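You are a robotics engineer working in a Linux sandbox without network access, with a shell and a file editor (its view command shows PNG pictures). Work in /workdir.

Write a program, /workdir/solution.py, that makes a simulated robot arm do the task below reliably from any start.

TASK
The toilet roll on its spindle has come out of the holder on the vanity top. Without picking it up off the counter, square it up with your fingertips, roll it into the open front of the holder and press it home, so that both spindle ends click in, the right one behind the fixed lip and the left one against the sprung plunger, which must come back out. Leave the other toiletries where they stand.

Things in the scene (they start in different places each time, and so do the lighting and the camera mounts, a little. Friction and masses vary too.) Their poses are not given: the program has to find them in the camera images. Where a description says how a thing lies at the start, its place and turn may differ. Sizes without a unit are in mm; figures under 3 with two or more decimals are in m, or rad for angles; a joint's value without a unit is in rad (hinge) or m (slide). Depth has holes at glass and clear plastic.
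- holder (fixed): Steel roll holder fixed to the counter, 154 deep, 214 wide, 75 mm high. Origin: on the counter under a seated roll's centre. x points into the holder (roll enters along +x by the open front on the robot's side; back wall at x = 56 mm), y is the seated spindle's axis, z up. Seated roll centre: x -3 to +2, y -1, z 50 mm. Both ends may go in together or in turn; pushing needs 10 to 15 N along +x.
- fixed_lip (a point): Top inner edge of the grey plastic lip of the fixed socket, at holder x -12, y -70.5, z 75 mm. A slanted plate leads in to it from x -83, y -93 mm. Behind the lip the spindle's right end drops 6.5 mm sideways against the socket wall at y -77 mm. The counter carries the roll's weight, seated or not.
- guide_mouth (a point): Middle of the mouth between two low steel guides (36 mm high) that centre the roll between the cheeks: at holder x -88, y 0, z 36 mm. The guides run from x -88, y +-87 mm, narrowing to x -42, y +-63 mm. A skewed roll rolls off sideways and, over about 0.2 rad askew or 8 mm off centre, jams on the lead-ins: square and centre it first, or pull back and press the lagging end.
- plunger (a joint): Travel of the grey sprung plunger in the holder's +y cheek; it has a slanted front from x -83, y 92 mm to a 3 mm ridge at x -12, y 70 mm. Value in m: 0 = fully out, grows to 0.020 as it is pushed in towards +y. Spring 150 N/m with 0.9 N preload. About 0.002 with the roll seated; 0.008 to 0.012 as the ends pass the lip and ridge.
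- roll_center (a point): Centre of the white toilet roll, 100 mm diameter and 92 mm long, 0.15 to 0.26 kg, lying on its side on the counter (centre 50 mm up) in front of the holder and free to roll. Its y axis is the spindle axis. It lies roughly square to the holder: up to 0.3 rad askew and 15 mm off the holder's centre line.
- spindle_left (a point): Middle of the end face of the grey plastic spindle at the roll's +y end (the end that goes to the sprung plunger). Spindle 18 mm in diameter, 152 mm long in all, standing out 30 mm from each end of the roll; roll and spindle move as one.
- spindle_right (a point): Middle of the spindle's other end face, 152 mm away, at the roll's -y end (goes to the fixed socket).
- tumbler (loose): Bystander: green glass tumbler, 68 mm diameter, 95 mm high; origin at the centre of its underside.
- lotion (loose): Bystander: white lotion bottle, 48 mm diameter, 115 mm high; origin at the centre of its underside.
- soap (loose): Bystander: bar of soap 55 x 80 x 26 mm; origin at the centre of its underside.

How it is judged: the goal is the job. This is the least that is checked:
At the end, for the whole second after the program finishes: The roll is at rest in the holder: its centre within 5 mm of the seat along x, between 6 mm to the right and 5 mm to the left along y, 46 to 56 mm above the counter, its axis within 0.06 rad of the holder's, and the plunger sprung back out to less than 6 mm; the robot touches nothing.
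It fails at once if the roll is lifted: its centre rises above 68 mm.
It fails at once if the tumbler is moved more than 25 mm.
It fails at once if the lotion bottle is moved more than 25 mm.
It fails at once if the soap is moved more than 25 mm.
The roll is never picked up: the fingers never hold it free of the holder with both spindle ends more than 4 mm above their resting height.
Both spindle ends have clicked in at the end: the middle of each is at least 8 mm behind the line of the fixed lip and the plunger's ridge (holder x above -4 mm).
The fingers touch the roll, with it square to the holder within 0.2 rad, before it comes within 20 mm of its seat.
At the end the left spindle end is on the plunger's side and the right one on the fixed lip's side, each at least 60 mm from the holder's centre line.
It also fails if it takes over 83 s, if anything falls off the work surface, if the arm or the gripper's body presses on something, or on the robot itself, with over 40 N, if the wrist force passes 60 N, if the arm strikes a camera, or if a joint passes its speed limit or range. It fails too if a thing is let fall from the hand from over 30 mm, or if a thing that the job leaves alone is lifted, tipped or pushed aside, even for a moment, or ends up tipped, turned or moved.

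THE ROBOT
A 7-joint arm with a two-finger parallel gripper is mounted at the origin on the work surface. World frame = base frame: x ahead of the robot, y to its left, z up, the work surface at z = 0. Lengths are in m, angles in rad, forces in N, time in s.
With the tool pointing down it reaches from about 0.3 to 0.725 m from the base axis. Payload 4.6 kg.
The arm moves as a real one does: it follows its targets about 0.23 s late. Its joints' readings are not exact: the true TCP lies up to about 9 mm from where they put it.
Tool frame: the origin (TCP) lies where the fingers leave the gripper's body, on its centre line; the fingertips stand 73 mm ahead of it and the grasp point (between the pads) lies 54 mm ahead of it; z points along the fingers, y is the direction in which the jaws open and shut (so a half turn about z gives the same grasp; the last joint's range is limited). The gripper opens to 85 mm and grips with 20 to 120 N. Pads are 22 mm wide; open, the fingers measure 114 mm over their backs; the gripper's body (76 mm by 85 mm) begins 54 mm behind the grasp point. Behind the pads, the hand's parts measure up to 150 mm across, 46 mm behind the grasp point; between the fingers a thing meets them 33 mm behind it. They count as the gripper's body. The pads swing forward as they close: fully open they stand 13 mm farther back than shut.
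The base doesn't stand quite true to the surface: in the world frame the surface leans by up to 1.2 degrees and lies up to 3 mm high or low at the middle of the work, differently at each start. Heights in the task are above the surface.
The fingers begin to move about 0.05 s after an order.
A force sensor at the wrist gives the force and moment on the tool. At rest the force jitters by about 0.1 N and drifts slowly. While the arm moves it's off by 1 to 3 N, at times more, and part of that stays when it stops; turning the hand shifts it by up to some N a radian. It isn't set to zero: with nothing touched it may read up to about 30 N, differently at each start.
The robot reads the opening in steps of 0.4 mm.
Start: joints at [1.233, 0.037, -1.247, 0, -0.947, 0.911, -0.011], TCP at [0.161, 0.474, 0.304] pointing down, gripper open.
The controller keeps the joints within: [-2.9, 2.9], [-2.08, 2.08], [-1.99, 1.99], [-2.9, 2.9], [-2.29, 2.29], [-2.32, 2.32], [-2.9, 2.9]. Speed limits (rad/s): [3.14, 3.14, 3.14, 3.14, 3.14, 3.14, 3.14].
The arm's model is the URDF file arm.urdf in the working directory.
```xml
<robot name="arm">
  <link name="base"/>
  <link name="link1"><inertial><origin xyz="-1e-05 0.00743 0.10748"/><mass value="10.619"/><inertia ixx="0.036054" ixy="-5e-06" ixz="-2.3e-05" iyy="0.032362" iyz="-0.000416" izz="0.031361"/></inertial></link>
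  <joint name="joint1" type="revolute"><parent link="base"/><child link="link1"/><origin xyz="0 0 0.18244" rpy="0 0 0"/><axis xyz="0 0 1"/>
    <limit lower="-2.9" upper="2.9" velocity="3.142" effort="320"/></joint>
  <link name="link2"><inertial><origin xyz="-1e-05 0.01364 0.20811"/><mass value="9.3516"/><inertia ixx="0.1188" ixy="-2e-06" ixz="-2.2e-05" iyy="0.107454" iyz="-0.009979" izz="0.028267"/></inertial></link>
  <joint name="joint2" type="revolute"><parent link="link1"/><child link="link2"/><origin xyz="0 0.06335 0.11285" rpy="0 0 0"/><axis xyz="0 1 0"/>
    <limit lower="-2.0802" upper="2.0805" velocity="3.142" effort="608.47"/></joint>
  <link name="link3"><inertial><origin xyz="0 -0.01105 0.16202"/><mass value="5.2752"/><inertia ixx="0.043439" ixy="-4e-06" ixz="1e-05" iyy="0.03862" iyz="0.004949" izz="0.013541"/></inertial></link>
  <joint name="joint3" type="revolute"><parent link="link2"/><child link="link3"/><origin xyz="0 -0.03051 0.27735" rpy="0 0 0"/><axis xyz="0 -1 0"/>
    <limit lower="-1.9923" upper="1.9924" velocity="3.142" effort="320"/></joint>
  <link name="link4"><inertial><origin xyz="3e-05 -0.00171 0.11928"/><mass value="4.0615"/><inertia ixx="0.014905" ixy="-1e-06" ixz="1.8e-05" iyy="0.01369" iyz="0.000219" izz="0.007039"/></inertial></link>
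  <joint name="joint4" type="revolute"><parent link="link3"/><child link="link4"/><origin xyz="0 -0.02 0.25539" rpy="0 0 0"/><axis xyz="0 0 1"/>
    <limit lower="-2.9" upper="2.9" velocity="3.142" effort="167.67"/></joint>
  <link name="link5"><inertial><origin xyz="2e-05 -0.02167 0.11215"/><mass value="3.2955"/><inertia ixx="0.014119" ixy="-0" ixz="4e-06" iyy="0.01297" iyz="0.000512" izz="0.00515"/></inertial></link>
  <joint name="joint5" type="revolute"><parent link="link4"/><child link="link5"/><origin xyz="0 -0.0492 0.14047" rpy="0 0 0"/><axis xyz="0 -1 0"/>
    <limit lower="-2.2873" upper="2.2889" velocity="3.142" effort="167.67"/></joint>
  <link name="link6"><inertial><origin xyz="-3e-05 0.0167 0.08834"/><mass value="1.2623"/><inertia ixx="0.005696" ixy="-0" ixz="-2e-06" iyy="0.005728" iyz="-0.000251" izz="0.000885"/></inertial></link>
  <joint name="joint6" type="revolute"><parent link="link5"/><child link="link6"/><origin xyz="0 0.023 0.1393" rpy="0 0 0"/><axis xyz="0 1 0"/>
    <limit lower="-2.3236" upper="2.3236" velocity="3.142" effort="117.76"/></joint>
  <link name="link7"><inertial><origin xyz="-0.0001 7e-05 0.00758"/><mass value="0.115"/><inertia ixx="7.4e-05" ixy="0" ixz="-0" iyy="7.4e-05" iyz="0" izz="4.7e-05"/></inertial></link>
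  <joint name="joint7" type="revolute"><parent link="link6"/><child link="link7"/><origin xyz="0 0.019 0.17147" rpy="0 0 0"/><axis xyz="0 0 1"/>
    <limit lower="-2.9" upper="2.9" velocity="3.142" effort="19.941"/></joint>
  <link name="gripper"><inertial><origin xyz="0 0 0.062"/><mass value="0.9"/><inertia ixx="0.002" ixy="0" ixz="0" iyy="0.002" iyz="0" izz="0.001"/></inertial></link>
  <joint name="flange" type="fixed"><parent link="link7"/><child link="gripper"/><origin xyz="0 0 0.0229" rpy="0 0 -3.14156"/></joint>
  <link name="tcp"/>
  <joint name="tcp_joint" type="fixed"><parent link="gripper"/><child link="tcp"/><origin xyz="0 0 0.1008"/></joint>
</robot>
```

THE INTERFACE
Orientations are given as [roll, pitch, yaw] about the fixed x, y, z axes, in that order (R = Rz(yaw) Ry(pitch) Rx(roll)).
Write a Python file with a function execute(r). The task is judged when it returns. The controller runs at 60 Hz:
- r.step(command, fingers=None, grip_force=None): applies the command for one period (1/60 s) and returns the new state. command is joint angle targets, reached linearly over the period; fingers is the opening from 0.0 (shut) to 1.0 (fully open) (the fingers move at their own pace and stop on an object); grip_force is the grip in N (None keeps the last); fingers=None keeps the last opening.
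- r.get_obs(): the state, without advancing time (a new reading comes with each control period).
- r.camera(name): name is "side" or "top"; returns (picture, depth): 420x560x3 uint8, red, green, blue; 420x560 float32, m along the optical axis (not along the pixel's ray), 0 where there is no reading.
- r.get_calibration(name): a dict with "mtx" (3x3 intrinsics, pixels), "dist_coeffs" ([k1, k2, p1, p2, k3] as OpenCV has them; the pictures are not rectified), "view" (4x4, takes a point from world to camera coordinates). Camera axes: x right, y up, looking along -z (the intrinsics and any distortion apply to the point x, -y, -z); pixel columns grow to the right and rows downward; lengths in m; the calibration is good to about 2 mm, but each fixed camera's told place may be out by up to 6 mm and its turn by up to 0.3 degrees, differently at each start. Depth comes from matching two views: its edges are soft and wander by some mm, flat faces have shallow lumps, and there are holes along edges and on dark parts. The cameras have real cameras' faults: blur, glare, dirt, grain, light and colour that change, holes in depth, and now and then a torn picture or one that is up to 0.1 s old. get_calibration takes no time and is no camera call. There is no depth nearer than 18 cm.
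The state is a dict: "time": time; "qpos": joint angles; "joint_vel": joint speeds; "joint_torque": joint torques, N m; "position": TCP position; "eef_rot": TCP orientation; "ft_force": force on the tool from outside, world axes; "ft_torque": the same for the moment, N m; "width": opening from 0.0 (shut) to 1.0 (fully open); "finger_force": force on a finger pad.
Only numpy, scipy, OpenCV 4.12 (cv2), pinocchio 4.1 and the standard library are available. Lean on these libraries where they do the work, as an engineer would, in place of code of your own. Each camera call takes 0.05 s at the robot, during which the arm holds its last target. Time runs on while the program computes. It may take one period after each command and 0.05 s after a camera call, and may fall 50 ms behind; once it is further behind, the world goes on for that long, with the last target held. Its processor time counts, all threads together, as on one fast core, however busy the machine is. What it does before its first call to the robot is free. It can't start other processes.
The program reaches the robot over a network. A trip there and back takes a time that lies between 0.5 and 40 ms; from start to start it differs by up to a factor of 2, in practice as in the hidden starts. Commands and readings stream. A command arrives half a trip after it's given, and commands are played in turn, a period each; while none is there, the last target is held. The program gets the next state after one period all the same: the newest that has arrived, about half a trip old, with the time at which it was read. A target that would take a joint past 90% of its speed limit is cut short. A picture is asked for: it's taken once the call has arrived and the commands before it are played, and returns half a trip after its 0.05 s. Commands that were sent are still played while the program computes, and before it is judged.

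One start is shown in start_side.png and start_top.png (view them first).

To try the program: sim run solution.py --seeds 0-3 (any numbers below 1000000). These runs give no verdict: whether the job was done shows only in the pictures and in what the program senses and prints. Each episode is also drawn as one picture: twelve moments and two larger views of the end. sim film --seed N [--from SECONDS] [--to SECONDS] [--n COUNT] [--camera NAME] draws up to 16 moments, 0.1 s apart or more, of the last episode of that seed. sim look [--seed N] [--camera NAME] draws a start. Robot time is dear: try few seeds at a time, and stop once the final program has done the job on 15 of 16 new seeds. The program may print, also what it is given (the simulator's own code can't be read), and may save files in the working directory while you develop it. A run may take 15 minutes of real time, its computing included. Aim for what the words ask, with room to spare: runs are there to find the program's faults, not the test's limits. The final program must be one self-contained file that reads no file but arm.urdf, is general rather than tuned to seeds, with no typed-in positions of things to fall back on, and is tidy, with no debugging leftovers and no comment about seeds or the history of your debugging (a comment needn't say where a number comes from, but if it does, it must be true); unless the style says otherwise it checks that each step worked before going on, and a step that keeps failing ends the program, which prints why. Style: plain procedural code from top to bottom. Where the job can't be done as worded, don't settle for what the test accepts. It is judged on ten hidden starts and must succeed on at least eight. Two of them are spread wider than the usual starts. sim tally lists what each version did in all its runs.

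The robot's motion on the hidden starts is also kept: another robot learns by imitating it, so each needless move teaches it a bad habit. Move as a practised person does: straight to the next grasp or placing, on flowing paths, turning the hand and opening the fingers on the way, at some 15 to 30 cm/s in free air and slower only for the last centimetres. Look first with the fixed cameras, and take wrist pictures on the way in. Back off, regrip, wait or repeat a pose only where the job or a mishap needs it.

View /workdir/start_side.png

View /workdir/start_top.png

```bash
cd /workdir; ls -la; cat arm.urdf | head -80; sim --help; nproc; which python python3; python3 -c "import cv2,pinocchio,scipy,matplotlib"
```

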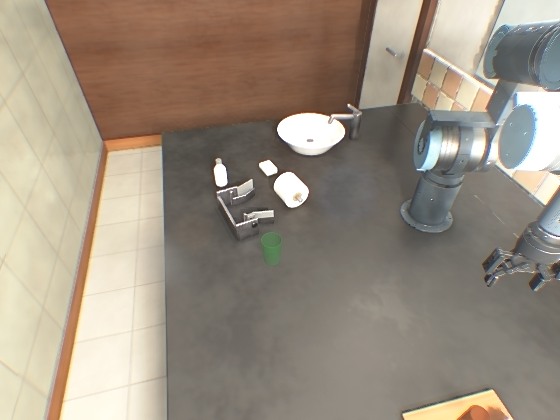

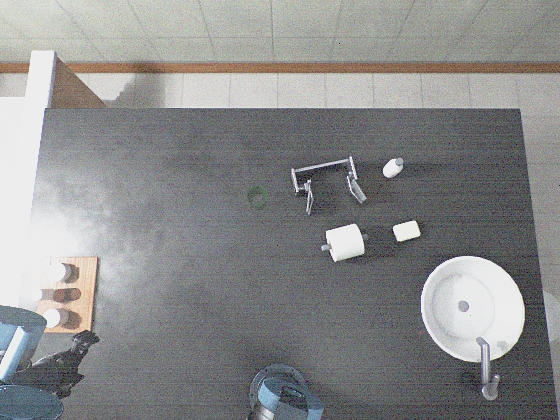

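```text
total 748
drwxr-xr-x  3 agent agent   4096 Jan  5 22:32 .
drwxr-xr-x 23 root  root    4096 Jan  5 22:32 ..
-rw-r--r--  1 agent agent   3485 Jan  1  1970 arm.urdf
drwxr-xr-x  2 agent agent   4096 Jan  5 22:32 pics
-rw-r--r--  1 agent agent 252636 Jan  1  1970 start_side.png
-rw-r--r--  1 agent agent 493022 Jan  1  1970 start_top.png
<robot name="arm">
  <link name="base"/>
  <link name="link1"><inertial><origin xyz="-1e-05 0.00743 0.10748"/><mass value="10.619"/><inertia ixx="0.036054" ixy="-5e-06" ixz="-2.3e-05" iyy="0.032362" iyz="-0.000416" izz="0.031361"/></inertial></link>
  <joint name="joint1" type="revolute"><parent link="base"/><child link="link1"/><origin xyz="0 0 0.18244" rpy="0 0 0"/><axis xyz="0 0 1"/>
    <limit lower="-2.9" upper="2.9" velocity="3.142" effort="320"/></joint>
  <link name="link2"><inertial><origin xyz="-1e-05 0.01364 0.20811"/><mass value="9.3516"/><inertia ixx="0.1188" ixy="-2e-06" ixz="-2.2e-05" iyy="0.107454" iyz="-0.009979" izz="0.028267"/></inertial></link>
  <joint name="joint2" type="revolute"><parent link="link1"/><child link="link2"/><origin xyz="0 0.06335 0.11285" rpy="0 0 0"/><axis xyz="0 1 0"/>
    <limit lower="-2.0802" upper="2.0805" velocity="3.142" effort="608.47"/></joint>
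  <link name="link3"><inertial><origin xyz="0 -0.01105 0.16202"/><mass value="5.2752"/><inertia ixx="0.043439" ixy="-4e-06" ixz="1e-05" iyy="0.03862" iyz="0.004949" izz="0.013541"/></inertial></link>
  <joint name="joint3" type="revolute"><parent link="link2"/><child link="link3"/><origin xyz="0 -0.03051 0.27735" rpy="0 0 0"/><axis xyz="0 -1 0"/>
    <limit lower="-1.9923" upper="1.9924" velocity="3.142" effort="320"/></joint>
  <link name="link4"><inertial><origin xyz="3e-05 -0.00171 0.11928"/><mass value="4.0615"/><inertia ixx="0.014905" ixy="-1e-06" ixz="1.8e-05" iyy="0.01369" iyz="0.000219" izz="0.007039"/></inertial></link>
  <joint name="joint4" type="revolute"><parent link="link3"/><child link="link4"/><origin xyz="0 -0.02 0.25539" rpy="0 0 0"/><axis xyz="0 0 1"/>
    <limit lower="-2.9" upper="2.9" velocity="3.142" effort="167.67"/></joint>
  <link name="link5"><inertial><origin xyz="2e-05 -0.02167 0.11215"/><mass value="3.2955"/><inertia ixx="0.014119" ixy="-0" ixz="4e-06" iyy="0.01297" iyz="0.000512" izz="0.00515"/></inertial></link>
  <joint name="joint5" type="revolute"><parent link="link4"/><child link="link5"/><origin xyz="0 -0.0492 0.14047" rpy="0 0 0"/><axis xyz="0 -1 0"/>
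    <limit lower="-2.2873" upper="2.2889" velocity="3.142" effort="167.67"/></joint>
  <link name="link6"><inertial><origin xyz="-3e-05 0.0167 0.08834"/><mass value="1.2623"/><inertia ixx="0.005696" ixy="-0" ixz="-2e-06" iyy="0.005728" iyz="-0.000251" izz="0.000885"/></inertial></link>
  <joint name="joint6" type="revolute"><parent link="link5"/><child link="link6"/><origin xyz="0 0.023 0.1393" rpy="0 0 0"/><axis xyz="0 1 0"/>
    <limit lower="-2.3236" upper="2.3236" velocity="3.142" effort="117.76"/></joint>
  <link name="link7"><inertial><origin xyz="-0.0001 7e-05 0.00758"/><mass value="0.115"/><inertia ixx="7.4e-05" ixy="0" ixz="-0" iyy="7.4e-05" iyz="0" izz="4.7e-05"/></inertial></link>
  <joint name="joint7" type="revolute"><parent link="link6"/><child link="link7"/><origin xyz="0 0.019 0.17147" rpy="0 0 0"/><axis xyz="0 0 1"/>
    <limit lower="-2.9" upper="2.9" velocity="3.142" effort="19.941"/></joint>
  <link name="gripper"><inertial><origin xyz="0 0 0.062"/><mass value="0.9"/><inertia ixx="0.002" ixy="0" ixz="0" iyy="0.002" iyz="0" izz="0.001"/></inertial></link>
  <joint name="flange" type="fixed"><parent link="link7"/><child link="gripper"/><origin xyz="0 0 0.0229" rpy="0 0 -3.14156"/></joint>
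  <link name="tcp"/>
  <joint name="tcp_joint" type="fixed"><parent link="gripper"/><child link="tcp"/><origin xyz="0 0 0.1008"/></joint>
</robot>usage: sim [-h] {run,look,film,tally} ...

positional arguments:
  {run,look,film,tally}

options:
  -h, --help            show this help message and exit
4
/bin/python
/bin/python3
Traceback (most recent call last):
  File "<string>", line 1, in <module>
    import cv2,pinocchio,scipy,matplotlib
ModuleNotFoundError: No module named 'matplotlib'
```

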